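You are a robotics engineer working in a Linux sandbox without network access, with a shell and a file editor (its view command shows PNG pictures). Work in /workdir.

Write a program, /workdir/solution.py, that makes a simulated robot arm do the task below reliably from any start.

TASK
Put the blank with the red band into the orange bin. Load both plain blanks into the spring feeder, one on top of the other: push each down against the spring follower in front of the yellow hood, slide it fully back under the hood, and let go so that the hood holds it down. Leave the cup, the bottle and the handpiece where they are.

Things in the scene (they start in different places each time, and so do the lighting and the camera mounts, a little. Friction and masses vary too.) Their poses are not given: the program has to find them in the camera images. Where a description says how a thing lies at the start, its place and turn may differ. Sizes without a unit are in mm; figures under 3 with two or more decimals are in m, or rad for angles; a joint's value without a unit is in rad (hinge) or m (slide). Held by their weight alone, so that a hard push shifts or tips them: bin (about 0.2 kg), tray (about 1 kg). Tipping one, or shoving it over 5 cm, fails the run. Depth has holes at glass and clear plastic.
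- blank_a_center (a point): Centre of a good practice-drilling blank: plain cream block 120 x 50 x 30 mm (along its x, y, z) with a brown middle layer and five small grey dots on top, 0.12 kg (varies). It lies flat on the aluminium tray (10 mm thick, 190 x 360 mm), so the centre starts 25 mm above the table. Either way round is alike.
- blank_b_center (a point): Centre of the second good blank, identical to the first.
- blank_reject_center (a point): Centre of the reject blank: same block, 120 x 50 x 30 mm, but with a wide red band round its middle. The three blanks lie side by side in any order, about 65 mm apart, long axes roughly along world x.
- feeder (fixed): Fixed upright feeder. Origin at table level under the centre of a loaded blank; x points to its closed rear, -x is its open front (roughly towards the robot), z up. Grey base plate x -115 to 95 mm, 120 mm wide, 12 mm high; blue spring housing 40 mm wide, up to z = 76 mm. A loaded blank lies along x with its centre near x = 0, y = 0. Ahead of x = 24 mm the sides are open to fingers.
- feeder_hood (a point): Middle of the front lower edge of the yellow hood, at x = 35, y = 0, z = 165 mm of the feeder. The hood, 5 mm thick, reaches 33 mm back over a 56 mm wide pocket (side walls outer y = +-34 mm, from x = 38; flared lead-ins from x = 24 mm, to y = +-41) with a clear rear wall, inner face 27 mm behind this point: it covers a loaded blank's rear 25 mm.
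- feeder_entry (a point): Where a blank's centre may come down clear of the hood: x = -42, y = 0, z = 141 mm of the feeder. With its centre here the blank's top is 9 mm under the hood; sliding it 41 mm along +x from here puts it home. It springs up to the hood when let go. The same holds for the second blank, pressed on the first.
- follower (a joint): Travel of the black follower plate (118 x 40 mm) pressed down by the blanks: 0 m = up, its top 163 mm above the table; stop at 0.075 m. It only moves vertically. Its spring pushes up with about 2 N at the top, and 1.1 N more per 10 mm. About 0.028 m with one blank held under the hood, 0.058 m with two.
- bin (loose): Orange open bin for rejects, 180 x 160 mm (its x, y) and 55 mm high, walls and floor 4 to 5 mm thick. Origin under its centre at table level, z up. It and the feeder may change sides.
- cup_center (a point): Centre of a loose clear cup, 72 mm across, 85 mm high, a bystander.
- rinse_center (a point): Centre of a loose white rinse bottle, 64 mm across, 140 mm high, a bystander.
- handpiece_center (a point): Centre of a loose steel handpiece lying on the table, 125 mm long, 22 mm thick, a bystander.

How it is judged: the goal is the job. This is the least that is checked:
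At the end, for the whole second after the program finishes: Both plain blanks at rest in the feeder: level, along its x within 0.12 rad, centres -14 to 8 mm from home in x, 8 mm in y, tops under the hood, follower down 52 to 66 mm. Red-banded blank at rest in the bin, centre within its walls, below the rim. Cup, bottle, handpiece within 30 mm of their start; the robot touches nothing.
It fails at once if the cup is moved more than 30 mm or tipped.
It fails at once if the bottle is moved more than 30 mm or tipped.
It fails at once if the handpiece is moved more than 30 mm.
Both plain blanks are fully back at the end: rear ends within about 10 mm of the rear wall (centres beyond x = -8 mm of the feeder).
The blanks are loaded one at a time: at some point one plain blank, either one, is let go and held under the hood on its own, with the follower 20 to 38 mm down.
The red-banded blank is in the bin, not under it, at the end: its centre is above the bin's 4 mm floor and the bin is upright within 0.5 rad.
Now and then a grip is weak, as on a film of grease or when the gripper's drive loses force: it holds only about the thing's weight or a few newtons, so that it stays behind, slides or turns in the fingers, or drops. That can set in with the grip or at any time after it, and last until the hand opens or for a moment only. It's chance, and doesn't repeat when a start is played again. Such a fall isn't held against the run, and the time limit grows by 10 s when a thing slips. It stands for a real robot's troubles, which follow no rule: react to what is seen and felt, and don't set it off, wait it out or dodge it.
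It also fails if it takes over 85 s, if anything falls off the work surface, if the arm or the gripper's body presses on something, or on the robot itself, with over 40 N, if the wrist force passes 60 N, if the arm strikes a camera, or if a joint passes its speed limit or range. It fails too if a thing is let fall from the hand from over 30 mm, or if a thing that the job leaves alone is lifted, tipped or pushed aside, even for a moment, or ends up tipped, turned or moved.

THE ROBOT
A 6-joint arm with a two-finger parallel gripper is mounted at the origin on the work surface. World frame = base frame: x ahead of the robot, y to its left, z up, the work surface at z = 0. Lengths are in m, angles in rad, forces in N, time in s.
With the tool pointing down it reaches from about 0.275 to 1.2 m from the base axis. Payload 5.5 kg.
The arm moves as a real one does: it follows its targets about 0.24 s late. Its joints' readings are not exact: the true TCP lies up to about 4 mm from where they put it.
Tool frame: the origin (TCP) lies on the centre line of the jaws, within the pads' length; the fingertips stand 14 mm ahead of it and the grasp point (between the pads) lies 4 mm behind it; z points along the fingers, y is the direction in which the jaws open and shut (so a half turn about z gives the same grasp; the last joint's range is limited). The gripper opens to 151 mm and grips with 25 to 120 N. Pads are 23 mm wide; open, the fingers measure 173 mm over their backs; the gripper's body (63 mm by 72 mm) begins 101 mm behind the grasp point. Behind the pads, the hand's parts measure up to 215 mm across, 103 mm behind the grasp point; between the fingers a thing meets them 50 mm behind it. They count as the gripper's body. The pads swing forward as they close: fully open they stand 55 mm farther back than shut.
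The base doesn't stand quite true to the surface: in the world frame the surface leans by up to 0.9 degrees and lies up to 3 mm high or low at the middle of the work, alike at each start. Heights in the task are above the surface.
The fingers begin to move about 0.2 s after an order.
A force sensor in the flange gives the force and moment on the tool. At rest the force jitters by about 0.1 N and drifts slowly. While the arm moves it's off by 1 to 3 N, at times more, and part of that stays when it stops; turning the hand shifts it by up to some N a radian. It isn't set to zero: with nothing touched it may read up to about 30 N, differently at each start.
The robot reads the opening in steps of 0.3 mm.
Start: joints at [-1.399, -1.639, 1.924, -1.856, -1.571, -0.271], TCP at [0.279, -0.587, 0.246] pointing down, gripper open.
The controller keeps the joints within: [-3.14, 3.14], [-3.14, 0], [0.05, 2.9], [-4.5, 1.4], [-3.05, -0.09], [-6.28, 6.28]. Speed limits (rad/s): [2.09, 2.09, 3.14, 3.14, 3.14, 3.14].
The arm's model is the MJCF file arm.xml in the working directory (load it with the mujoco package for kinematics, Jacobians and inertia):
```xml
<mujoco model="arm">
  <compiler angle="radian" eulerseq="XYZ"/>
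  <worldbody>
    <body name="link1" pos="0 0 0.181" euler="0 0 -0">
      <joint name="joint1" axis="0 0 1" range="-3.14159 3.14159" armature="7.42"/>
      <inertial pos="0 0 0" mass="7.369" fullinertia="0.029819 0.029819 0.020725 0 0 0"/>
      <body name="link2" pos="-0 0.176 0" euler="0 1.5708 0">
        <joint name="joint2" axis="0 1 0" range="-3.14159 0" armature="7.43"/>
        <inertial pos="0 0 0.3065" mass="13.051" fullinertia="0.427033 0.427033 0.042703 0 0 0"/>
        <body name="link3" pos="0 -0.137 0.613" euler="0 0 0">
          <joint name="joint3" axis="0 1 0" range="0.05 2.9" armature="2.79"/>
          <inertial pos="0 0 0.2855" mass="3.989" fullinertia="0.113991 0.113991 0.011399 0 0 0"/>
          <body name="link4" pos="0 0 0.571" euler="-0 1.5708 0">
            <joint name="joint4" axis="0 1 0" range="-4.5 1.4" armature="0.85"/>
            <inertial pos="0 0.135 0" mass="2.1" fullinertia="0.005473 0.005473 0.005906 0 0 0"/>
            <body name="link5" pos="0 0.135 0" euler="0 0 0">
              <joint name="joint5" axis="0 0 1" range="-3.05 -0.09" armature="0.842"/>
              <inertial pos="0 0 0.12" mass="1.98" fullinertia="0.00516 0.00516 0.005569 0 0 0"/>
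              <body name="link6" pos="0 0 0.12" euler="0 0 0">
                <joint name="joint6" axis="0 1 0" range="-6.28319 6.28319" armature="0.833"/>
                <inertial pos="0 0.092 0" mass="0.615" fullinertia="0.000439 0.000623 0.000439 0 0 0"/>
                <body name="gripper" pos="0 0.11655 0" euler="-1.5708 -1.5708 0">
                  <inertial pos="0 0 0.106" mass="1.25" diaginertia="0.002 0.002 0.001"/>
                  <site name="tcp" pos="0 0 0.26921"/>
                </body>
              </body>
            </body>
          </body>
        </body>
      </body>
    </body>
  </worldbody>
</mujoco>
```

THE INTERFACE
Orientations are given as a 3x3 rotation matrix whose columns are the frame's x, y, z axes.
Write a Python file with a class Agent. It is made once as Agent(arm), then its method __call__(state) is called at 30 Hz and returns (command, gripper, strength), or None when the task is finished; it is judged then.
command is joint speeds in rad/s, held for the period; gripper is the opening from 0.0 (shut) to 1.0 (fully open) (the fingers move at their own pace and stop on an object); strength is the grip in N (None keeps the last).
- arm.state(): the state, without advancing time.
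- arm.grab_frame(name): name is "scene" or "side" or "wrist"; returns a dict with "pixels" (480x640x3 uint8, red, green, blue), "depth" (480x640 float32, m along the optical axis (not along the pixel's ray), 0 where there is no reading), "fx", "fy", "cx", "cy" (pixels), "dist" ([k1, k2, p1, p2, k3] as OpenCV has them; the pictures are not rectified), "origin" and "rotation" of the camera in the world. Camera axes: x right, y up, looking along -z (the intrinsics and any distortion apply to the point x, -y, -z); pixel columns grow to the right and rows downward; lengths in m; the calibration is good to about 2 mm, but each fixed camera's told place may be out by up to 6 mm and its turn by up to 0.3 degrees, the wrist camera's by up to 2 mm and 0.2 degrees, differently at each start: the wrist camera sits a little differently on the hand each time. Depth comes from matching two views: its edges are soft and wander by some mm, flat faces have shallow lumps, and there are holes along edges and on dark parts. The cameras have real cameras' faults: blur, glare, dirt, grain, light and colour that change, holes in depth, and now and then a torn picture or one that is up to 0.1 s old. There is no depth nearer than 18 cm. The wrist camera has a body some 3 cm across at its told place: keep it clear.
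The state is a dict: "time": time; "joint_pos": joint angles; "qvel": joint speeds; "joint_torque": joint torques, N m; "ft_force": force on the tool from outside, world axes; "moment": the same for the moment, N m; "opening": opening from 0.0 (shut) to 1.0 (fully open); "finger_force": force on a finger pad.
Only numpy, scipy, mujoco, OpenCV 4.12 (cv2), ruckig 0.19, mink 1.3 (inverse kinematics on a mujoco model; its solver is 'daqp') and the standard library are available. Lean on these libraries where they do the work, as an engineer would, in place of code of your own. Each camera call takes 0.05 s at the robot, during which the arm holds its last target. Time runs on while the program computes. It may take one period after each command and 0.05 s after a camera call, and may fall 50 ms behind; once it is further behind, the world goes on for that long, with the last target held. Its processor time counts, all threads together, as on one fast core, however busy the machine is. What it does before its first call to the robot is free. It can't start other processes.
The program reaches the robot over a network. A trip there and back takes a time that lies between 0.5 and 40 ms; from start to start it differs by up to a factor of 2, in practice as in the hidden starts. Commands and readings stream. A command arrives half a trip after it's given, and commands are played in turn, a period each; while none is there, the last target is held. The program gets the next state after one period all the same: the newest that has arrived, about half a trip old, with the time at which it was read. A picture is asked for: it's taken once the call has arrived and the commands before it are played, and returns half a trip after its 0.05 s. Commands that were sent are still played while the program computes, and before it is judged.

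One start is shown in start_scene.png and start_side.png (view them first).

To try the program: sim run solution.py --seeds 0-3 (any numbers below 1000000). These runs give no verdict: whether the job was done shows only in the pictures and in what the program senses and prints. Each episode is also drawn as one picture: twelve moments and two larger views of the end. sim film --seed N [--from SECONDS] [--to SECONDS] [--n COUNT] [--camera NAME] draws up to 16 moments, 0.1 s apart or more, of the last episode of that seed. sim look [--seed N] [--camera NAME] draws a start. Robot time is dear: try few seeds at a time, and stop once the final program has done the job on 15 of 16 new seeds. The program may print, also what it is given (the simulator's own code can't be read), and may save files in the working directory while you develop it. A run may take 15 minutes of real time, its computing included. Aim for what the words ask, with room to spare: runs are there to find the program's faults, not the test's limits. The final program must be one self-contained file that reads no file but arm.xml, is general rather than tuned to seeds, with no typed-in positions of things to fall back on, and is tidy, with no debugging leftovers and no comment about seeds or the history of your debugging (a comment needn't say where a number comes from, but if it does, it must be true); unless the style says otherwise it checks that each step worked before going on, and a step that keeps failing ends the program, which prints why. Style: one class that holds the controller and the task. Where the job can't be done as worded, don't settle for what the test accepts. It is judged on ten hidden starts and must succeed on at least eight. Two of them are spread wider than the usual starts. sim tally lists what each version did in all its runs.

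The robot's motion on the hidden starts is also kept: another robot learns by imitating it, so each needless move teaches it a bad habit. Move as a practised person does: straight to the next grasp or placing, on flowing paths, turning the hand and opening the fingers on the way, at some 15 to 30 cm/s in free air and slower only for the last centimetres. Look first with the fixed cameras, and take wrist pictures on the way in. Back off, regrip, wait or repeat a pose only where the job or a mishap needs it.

View /workdir/start_scene.png

View /workdir/start_side.png

```bash
cd /workdir; ls -la; sim --help; nproc; python -V; python -c "import matplotlib; print(matplotlib.__version__)"
```

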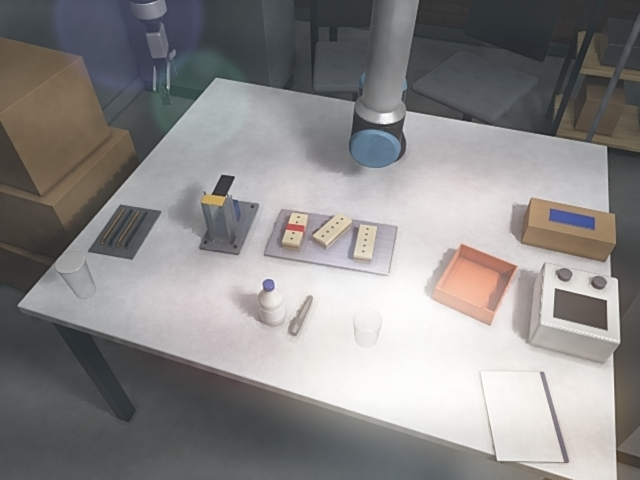

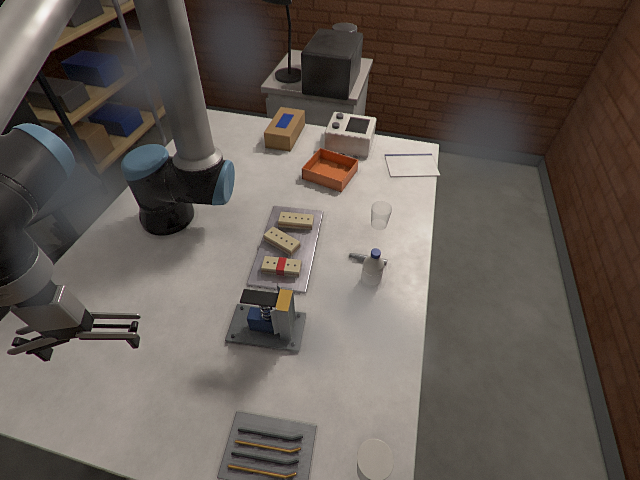

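```text
total 816
drwxr-xr-x  3 agent agent   4096 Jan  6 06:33 .
drwxr-xr-x 23 root  root    4096 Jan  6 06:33 ..
-rw-r--r--  1 agent agent   1917 Jan  1  1970 arm.xml
drwxr-xr-x  2 agent agent   4096 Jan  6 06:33 pics
-rw-r--r--  1 agent agent 351473 Jan  1  1970 start_scene.png
-rw-r--r--  1 agent agent 463338 Jan  1  1970 start_side.png
usage: sim [-h] {run,look,film,tally} ...

positional arguments:
  {run,look,film,tally}

options:
  -h, --help            show this help message and exit
4
Python 3.13.15
Traceback (most recent call last):
  File "<string>", line 1, in <module>
    import matplotlib; print(matplotlib.__version__)
    ^^^^^^^^^^^^^^^^^
ModuleNotFoundError: No module named 'matplotlib'
```

```bash
cd /workdir; for c in run look film tally; do sim $c --help; done; ls pics; sim look --seed 1 --camera wrist; for s in 1 2 3 4 5 6; do sim look --seed $s --camera scene; done; ls pics
```

```text
usage: sim run [-h] [--seeds SEEDS] [--film] program

positional arguments:
  program

options:
  -h, --help     show this help message and exit
  --seeds SEEDS
  --film
usage: sim look [-h] [--seed SEED] [--camera CAMERA]

options:
  -h, --help       show this help message and exit
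  --seed SEED
  --camera CAMERA
usage: sim film [-h] [--seed SEED] [--from START] [--to STOP] [--n N]
                [--camera CAMERA]

options:
  -h, --help       show this help message and exit
  --seed SEED
  --from START
  --to STOP
  --n N
  --camera CAMERA
usage: sim tally [-h] [program]

positional arguments:
  program

options:
  -h, --help  show this help message and exit
picture: /workdir/pics/look_1.png
picture: /workdir/pics/look_2.png
picture: /workdir/pics/look_3.png
picture: /workdir/pics/look_4.png
picture: /workdir/pics/look_5.png
picture: /workdir/pics/look_6.png
picture: /workdir/pics/look_7.png
look_1.png
look_2.png
look_3.png
look_4.png
look_5.png
look_6.png
look_7.png
```

```bash
cd /workdir; python -c "
import cv2,numpy as np
im=[cv2.imread(f'pics/look_{i}.png') for i in range(2,8)]
print(im[0].shape)
cv2.imwrite('m.png',np.vstack([np.hstack(im[:3]),np.hstack(im[3:])]))"
```

View /workdir/m.png

View /workdir/pics/look_1.png

```text
(480, 640, 3)
```

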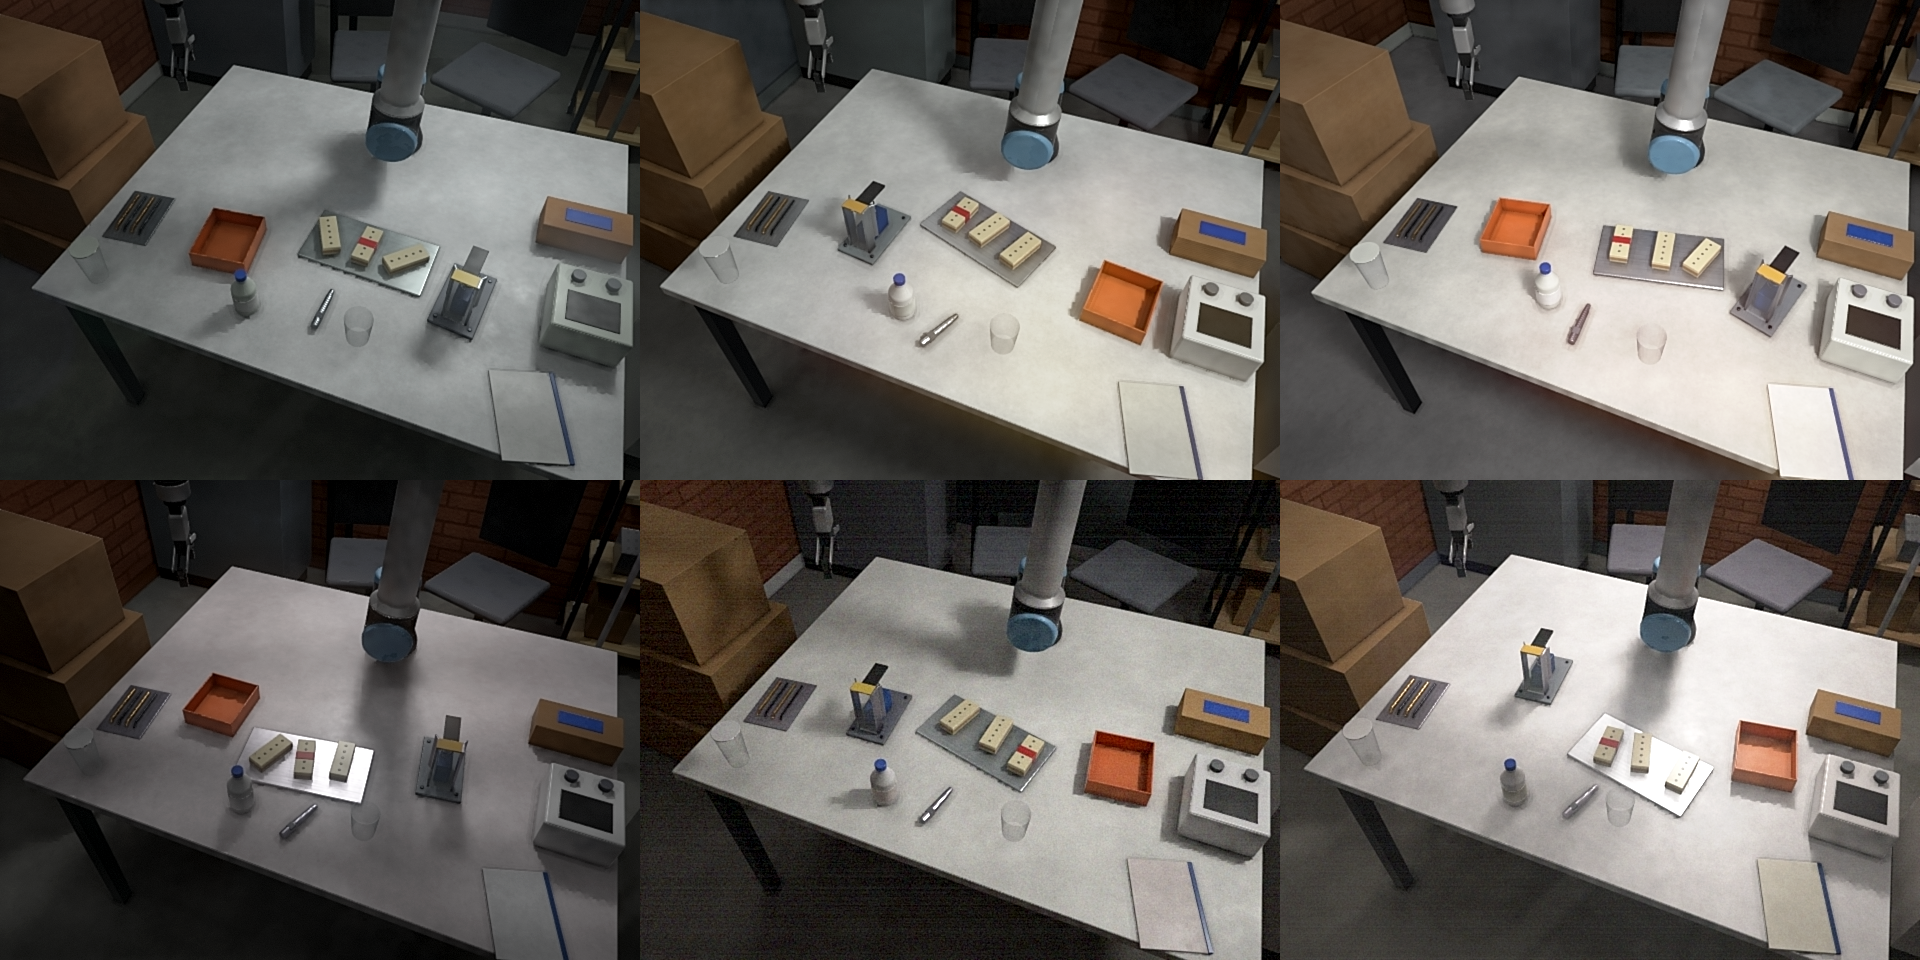

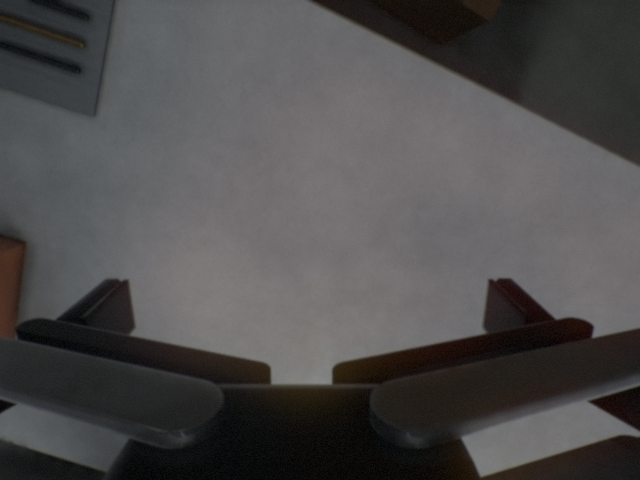

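```bash
cd /workdir; mkdir -p data; cat > cap.py <<'E'
import numpy as np, pickle, os, time, glob
class Agent:
    def __init__(s, arm): s.arm=arm
    def __call__(s, st):
        d={'st':st}
        for n in ('scene','side','wrist'):
            d[n]=[s.arm.grab_frame(n) for _ in range(2 if n!='wrist' else 1)]
        k=len(glob.glob('/workdir/data/c*.pkl'))
        f=f'/workdir/data/c{time.time_ns()}.pkl'
        pickle.dump(d,open(f,'wb'))
        print(f, s.arm.state()['time'])
        return None
E
time sim run cap.py --seeds 0-11; ls data
```

```text
seed 0: ran (1.64 s)
  peaks (forces smoothed over 0.04 s; joint_speed as a share of its limit): {'wrist_N': 0.04, 'joint_speed': 0.0}
  printed:
    /workdir/data/c1799217257139171115.pkl 0.3333
seed 1: ran (1.67 s)
  peaks (forces smoothed over 0.04 s; joint_speed as a share of its limit): {'wrist_N': 0.04, 'joint_speed': 0.0}
  printed:
    /workdir/data/c1799217254882382383.pkl 0.3583
seed 2: ran (1.62 s)
  peaks (forces smoothed over 0.04 s; joint_speed as a share of its limit): {'wrist_N': 0.04, 'joint_speed': 0.0}
  printed:
    /workdir/data/c1799217254072779174.pkl 0.3167
seed 3: ran (1.63 s)
  peaks (forces smoothed over 0.04 s; joint_speed as a share of its limit): {'wrist_N': 0.04, 'joint_speed': 0.0}
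  printed:
    /workdir/data/c1799217254333846148.pkl 0.325
seed 4: ran (1.67 s)
  peaks (forces smoothed over 0.04 s; joint_speed as a share of its limit): {'wrist_N': 0.04, 'joint_speed': 0.0}
  printed:
    /workdir/data/c1799217260572660353.pkl 0.3667
seed 5: ran (1.63 s)
  peaks (forces smoothed over 0.04 s; joint_speed as a share of its limit): {'wrist_N': 0.04, 'joint_speed': 0.0}
  printed:
    /workdir/data/c1799217260379600421.pkl 0.325
seed 6: ran (1.66 s)
  peaks (forces smoothed over 0.04 s; joint_speed as a share of its limit): {'wrist_N': 0.04, 'joint_speed': 0.0}
  printed:
    /workdir/data/c1799217262114538251.pkl 0.35
seed 7: ran (1.68 s)
  peaks (forces smoothed over 0.04 s; joint_speed as a share of its limit): {'wrist_N': 0.04, 'joint_speed': 0.0}
  printed:
    /workdir/data/c1799217265226283092.pkl 0.375
seed 8: ran (1.66 s)
  peaks (forces smoothed over 0.04 s; joint_speed as a share of its limit): {'wrist_N': 0.04, 'joint_speed': 0.0}
  printed:
    /workdir/data/c1799217267797423766.pkl 0.35
seed 9: ran (1.62 s)
  peaks (forces smoothed over 0.04 s; joint_speed as a share of its limit): {'wrist_N': 0.04, 'joint_speed': 0.0}
  printed:
    /workdir/data/c1799217267997951584.pkl 0.3167
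seed 10: ran (1.62 s)
  peaks (forces smoothed over 0.04 s; joint_speed as a share of its limit): {'wrist_N': 0.04, 'joint_speed': 0.0}
  printed:
    /workdir/data/c1799217269362400726.pkl 0.3167
seed 11: ran (1.62 s)
  peaks (forces smoothed over 0.04 s; joint_speed as a share of its limit): {'wrist_N': 0.04, 'joint_speed': 0.0}
  printed:
    /workdir/data/c1799217272006179143.pkl 0.3167
12 run
c1799217254072779174.pkl
c1799217254333846148.pkl
c1799217254882382383.pkl
c1799217257139171115.pkl
c1799217260379600421.pkl
c1799217260572660353.pkl
c1799217262114538251.pkl
c1799217265226283092.pkl
c1799217267797423766.pkl
c1799217267997951584.pkl
c1799217269362400726.pkl
c1799217272006179143.pkl

real	0m25.034s
user	0m0.028s
sys	0m0.016s
```

```bash
cd /workdir/data; i=0; for t in 7139171115 4882382383 4072779174 4333846148 0572660353 0379600421 2114538251 5226283092 7797423766 7997951584 9362400726 2006179143; do mv c*$t.pkl s$i.pkl; i=$((i+1)); done; cd ..; cat > util.py <<'E'
import numpy as np, cv2, pickle
np.set_printoptions(precision=4,suppress=True,linewidth=150)
def load(i): return pickle.load(open(f'/workdir/data/s{i}.pkl','rb'))
def cloud(f):
    K=np.array([[f['fx'],0,f['cx']],[0,f['fy'],f['cy']],[0,0,1]])
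    u,v=np.meshgrid(np.arange(640.),np.arange(480.))
    n=cv2.undistortPoints(np.stack([u,v],-1).reshape(-1,1,2),K,np.array(f['dist'])).reshape(480,640,2)
    r=np.dstack([n[...,0],-n[...,1],-np.ones((480,640))])@np.array(f['rotation']).T
    return r*f['depth'][...,None]+f['origin']
def hmap(f,lo=-.01,hi=.07):
    P=cloud(f); z=np.clip((P[...,2]-lo)/(hi-lo),0,1)
    im=cv2.applyColorMap((z*255).astype('u1'),cv2.COLORMAP_TURBO); im[f['depth']==0]=0
    return im
def bgr(f): return np.ascontiguousarray(f['pixels'][...,::-1])
E
python -c "
from util import *
d=load(0);print(d['st'])
for i in (0,1):
  d=load(i)
  for n in ('scene','side','wrist'):
    f=d[n][0]; print(n,{k:(np.round(v,4) if k not in('pixels','depth') else None) for k,v in f.items()})
rows=[]
for i in (0,5):
  d=load(i)
  for n in ('scene','side'):
    f=d[n][0]; rows.append(np.hstack([bgr(f),hmap(f),hmap(f,.05,.2)]))
cv2.imwrite('m.png',np.vstack(rows))
import mujoco
m=mujoco.MjModel.from_xml_path('arm.xml');D=mujoco.MjData(m);D.qpos[:]=d['st']['joint_pos'];mujoco.mj_forward(m,D)
p=D.site_xpos[0];R=D.site_xmat[0].reshape(3,3);print(p,R);f=d['wrist'][0];print(R.T@(f['origin']-p),R.T@f['rotation'])
"
```

View /workdir/m.png

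```text
{'time': 0.0, 'joint_pos': array([-1.399 , -1.6387,  1.9242, -1.8563, -1.5708, -0.271 ]), 'qvel': array([ 0.0009, -0.0004, -0.001 , -0.0004, -0.0006, -0.0001]), 'joint_torque': array([ -0.2064, -40.1312, -47.2376,  -4.5867,  -0.0142,   0.0205]), 'ft_force': array([  8.7006,  16.6817, -27.9392]), 'moment': array([ 0.5317, -0.026 ,  0.1511]), 'finger_force': 0.0, 'opening': 0.9995490716180371}
scene {'pixels': None, 'depth': None, 'fx': np.float64(537.22), 'fy': np.float64(537.22), 'cx': np.float64(319.5), 'cy': np.float64(239.5), 'dist': array([0., 0., 0., 0., 0.]), 'origin': array([1.4786, 0.2871, 1.1712]), 'rotation': array([[-0.3463, -0.6949,  0.6303],
       [ 0.9381, -0.2613,  0.2273],
       [ 0.0067,  0.67  ,  0.7423]])}
side {'pixels': None, 'depth': None, 'fx': np.float64(366.73), 'fy': np.float64(366.79), 'cx': np.float64(320.78), 'cy': np.float64(231.74), 'dist': array([-0.0328,  0.0366, -0.0002,  0.    , -0.0126]), 'origin': array([ 0.755 , -0.7795,  0.9857]), 'rotation': array([[ 0.9764, -0.1598,  0.1454],
       [ 0.216 ,  0.7354, -0.6422],
       [-0.0043,  0.6585,  0.7526]])}
wrist {'pixels': None, 'depth': None, 'fx': np.float64(432.4), 'fy': np.float64(432.2), 'cx': np.float64(320.5), 'cy': np.float64(239.9), 'dist': array([-0.028 ,  0.0185,  0.    ,  0.    ,  0.    ]), 'origin': array([ 0.3101, -0.6623,  0.4541]), 'rotation': array([[-0.9033,  0.4091,  0.1289],
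       [-0.429 , -0.8616, -0.2714],
       [ 0.0001, -0.3004,  0.9538]])}
scene {'pixels': None, 'depth': None, 'fx': np.float64(537.22), 'fy': np.float64(537.22), 'cx': np.float64(319.5), 'cy': np.float64(239.5), 'dist': array([0., 0., 0., 0., 0.]), 'origin': array([1.4628, 0.3078, 1.1716]), 'rotation': array([[-0.3614, -0.7088,  0.6058],
       [ 0.9323, -0.2649,  0.2463],
       [-0.0141,  0.6538,  0.7566]])}
side {'pixels': None, 'depth': None, 'fx': np.float64(366.73), 'fy': np.float64(366.79), 'cx': np.float64(320.78), 'cy': np.float64(231.74), 'dist': array([-0.0328,  0.0366, -0.0002,  0.    , -0.0126]), 'origin': array([ 0.7715, -0.7821,  0.9816]), 'rotation': array([[ 0.9664, -0.1904,  0.1727],
       [ 0.2571,  0.7156, -0.6495],
       [ 0.0001,  0.6721,  0.7405]])}
wrist {'pixels': None, 'depth': None, 'fx': np.float64(432.4), 'fy': np.float64(432.2), 'cx': np.float64(320.5), 'cy': np.float64(239.9), 'dist': array([-0.028 ,  0.0185,  0.    ,  0.    ,  0.    ]), 'origin': array([ 0.3101, -0.6623,  0.4541]), 'rotation': array([[-0.9033,  0.4091,  0.1289],
       [-0.429 , -0.8616, -0.2714],
       [ 0.0001, -0.3004,  0.9538]])}
[ 0.2785 -0.5873  0.246 ] [[ 0.4285 -0.9036 -0.    ]
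 [-0.9036 -0.4285 -0.    ]
 [-0.      0.     -1.    ]]
[ 0.0813  0.0036 -0.2081] [[ 0.0005  0.9538  0.3004]
 [ 1.     -0.0005 -0.0002]
 [-0.0001  0.3004 -0.9538]]
```

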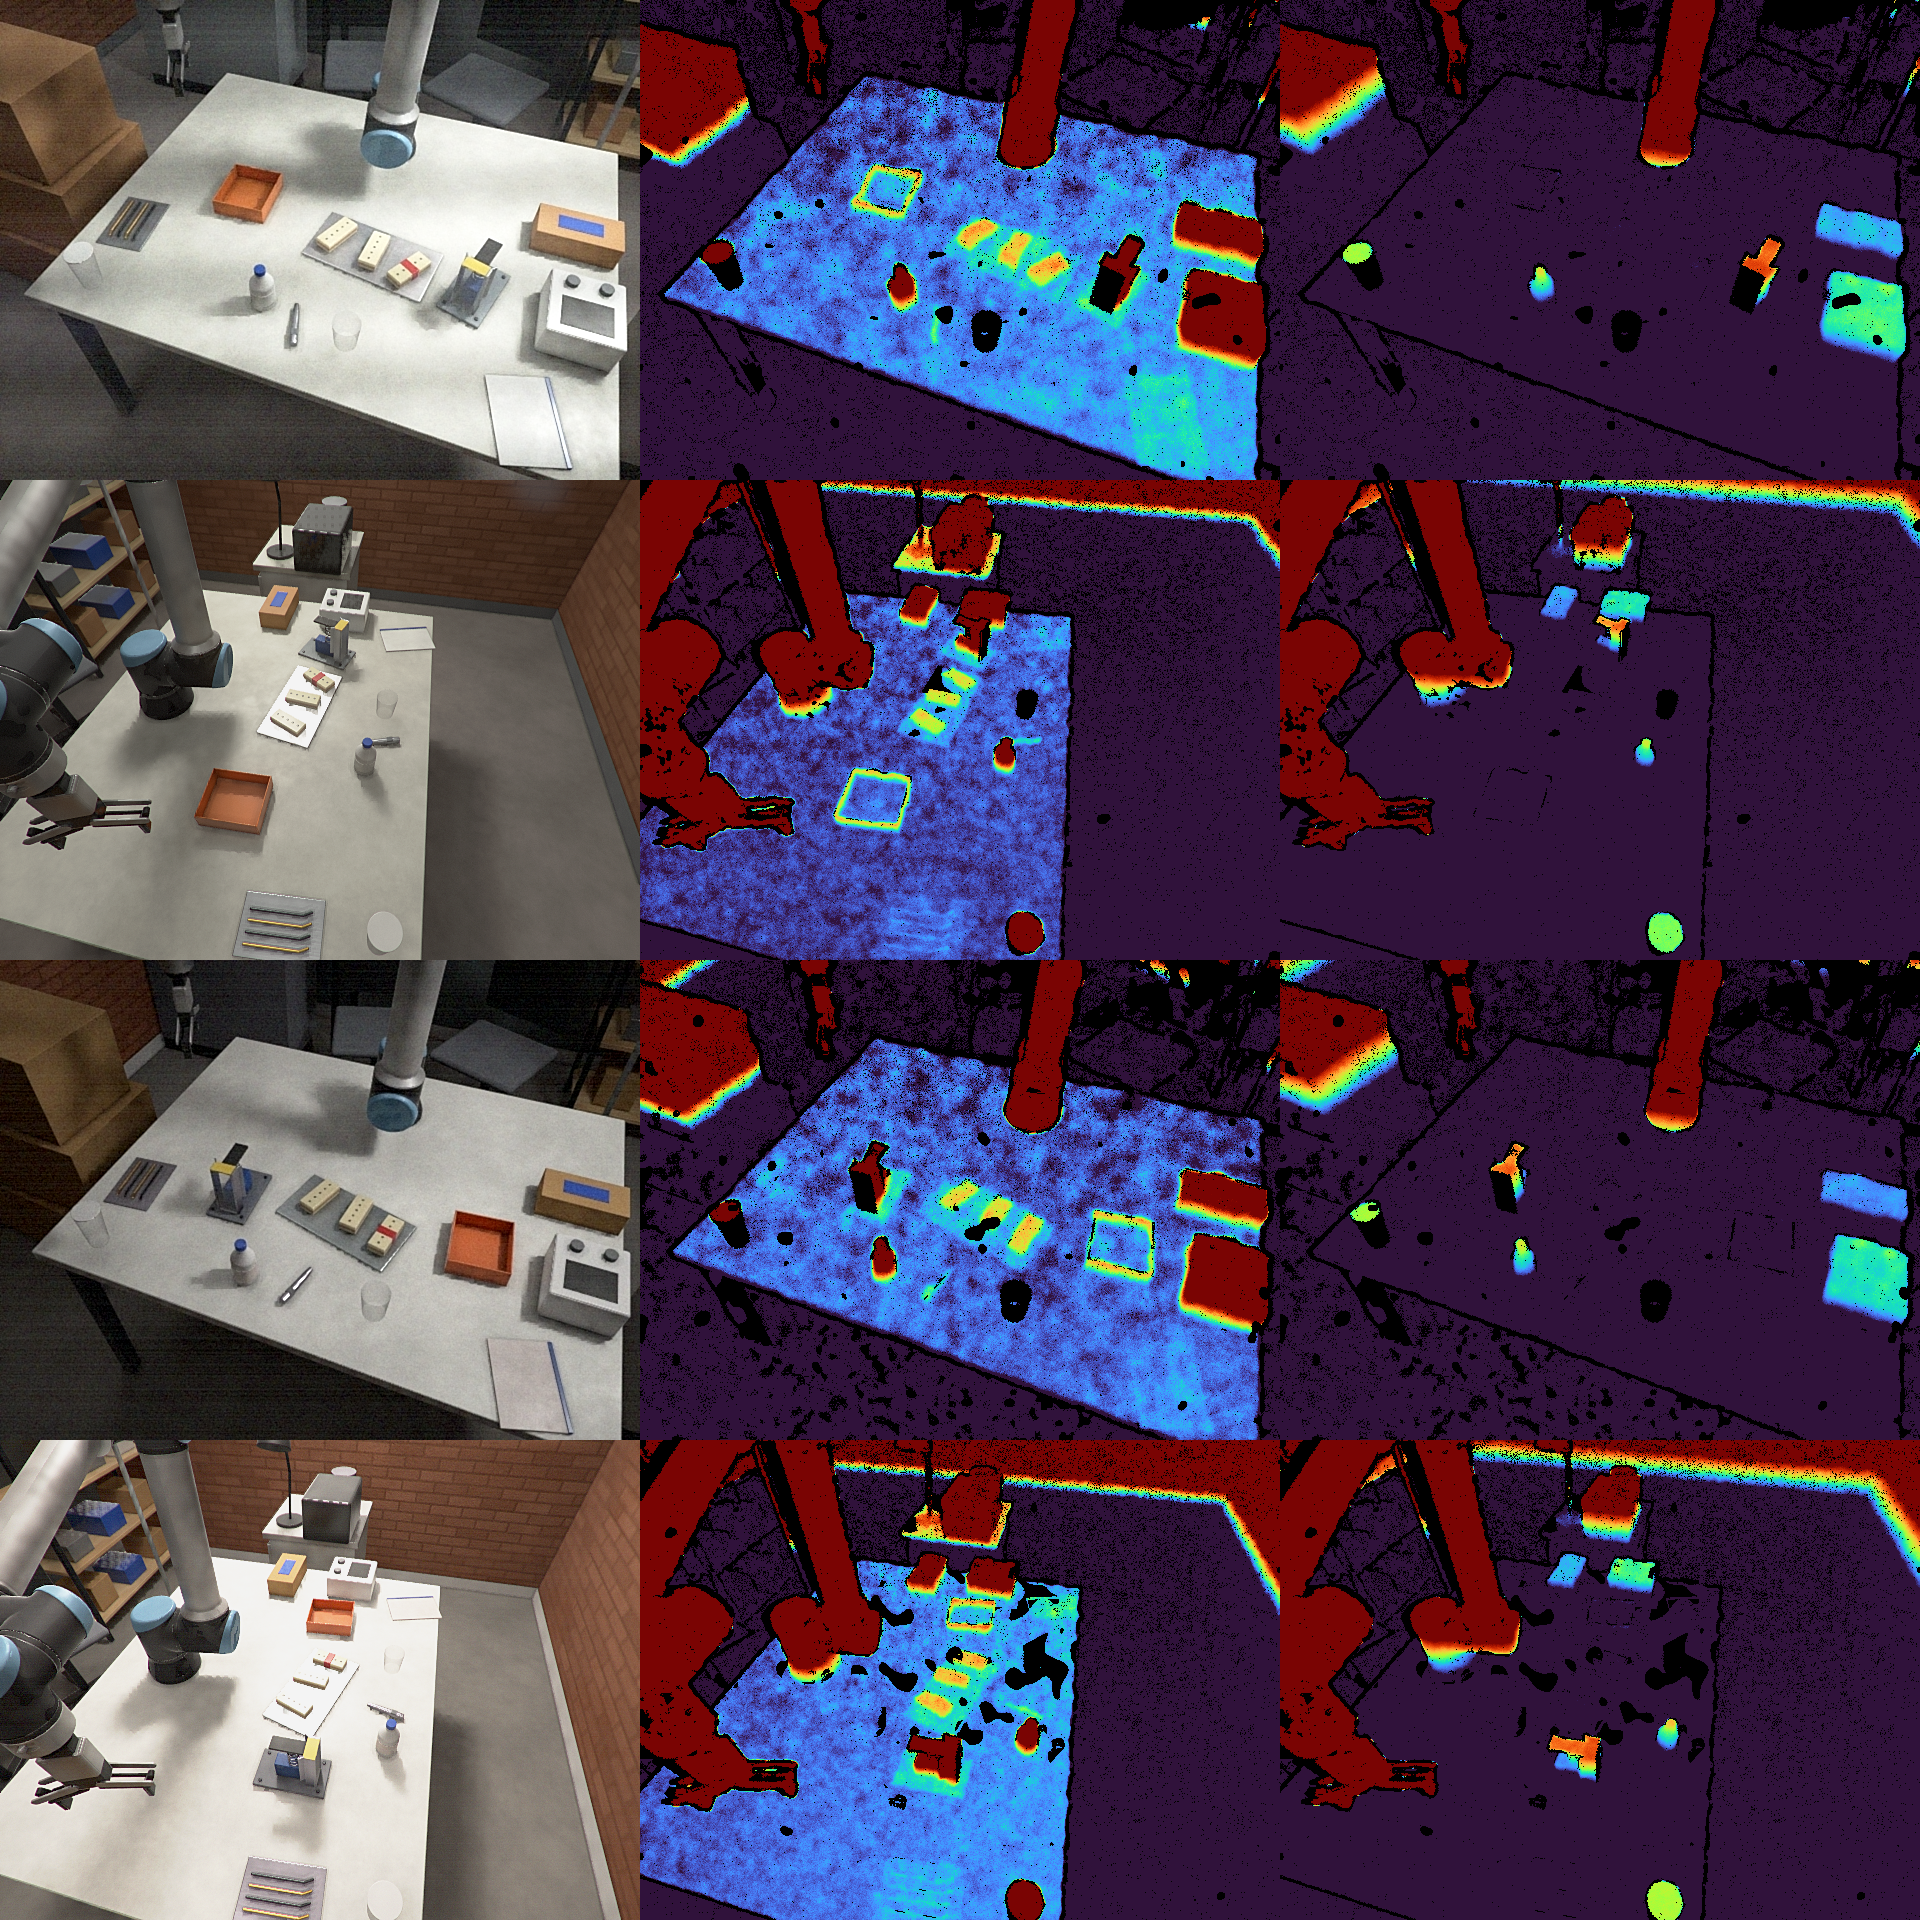

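```bash
cd /workdir; cat >> util.py <<'E'
def plane(f):
    P=cloud(f)[::4,::4].reshape(-1,3); ok=f['depth'][::4,::4].ravel()>0
    P=P[ok&(P[:,0]>.2)&(P[:,0]<.95)&(abs(P[:,1])<.55)&(abs(P[:,2])<.03)]
    A=np.c_[P[:,0]-.6,P[:,1],np.ones(len(P))];k=np.ones(len(P),bool)
    for t in (.012,.008,.006,.006):
        c=np.linalg.lstsq(A[k],P[k,2],rcond=None)[0];k=abs(A@c-P[:,2])<t
    return c,np.std((A@c-P[:,2])[k])
def proj(f,P):
    c=(P-f['origin'])@f['rotation']; x=c[...,0]/-c[...,2]; y=c[...,1]/c[...,2]
    k1,k2,p1,p2,k3=f['dist'];r=x*x+y*y;g=1+r*(k1+r*(k2+r*k3))
    return np.stack([f['fx']*(x*g+2*p1*x*y+p2*(r+2*x*x))+f['cx'],f['fy']*(y*g+p1*(r+2*y*y)+2*p2*x*y)+f['cy']],-1).astype('f4')
E
python -c "
from util import *
rows=[]
for i in range(12):
  d=load(i);r=[]
  for n in ('scene','side'):
    f=d[n][0];c,s=plane(f);print(i,n,c,round(s,4))
    X,Y=np.meshgrid(np.arange(.3,.9,.0025),np.arange(-.55,.6,.0025),indexing='ij')
    uv=proj(f,np.dstack([X,Y,c[0]*(X-.6)+c[1]*Y+c[2]+.04]))
    r.append(cv2.remap(bgr(f),uv,None,cv2.INTER_LINEAR))
  rows.append(np.hstack(r))
cv2.imwrite('m.png',np.hstack([np.vstack(rows[:6]),np.vstack(rows[6:])]))
"
```

View /workdir/m.png

```text
0 scene [0.0027 0.0064 0.0035] 0.003
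0 side [ 0.001   0.0036 -0.0025] 0.0026
1 scene [ 0.0065  0.0029 -0.0098] 0.003
1 side [ 0.0036  0.0027 -0.0052] 0.0027
2 scene [ 0.0021  0.0067 -0.0007] 0.003
2 side [0.0085 0.0038 0.0028] 0.0026
3 scene [ 0.0045 -0.0006 -0.0015] 0.003
3 side [ 0.0054 -0.0013 -0.0064] 0.0027
4 scene [0.0011 0.0021 0.0029] 0.0029
4 side [ 0.0031  0.0034 -0.0041] 0.0027
5 scene [ 0.0032 -0.0007 -0.0001] 0.0031
5 side [0.008  0.0042 0.0054] 0.0027
6 scene [0.006  0.0044 0.0015] 0.003
6 side [ 0.0092  0.0014 -0.001 ] 0.0027
7 scene [0.0006 0.0029 0.0047] 0.003
7 side [0.0056 0.0022 0.0006] 0.0027
8 scene [ 0.0096 -0.0025 -0.0033] 0.003
8 side [ 0.0042 -0.0001 -0.0011] 0.0026
9 scene [0.0049 0.0063 0.0022] 0.0029
9 side [ 0.003   0.0048 -0.0025] 0.0027
10 scene [ 0.0064  0.0058 -0.0014] 0.003
10 side [ 0.0042  0.0049 -0.0047] 0.0026
11 scene [ 0.0019  0.0012 -0.0068] 0.003
11 side [0.0076 0.0038 0.0059] 0.0027
```

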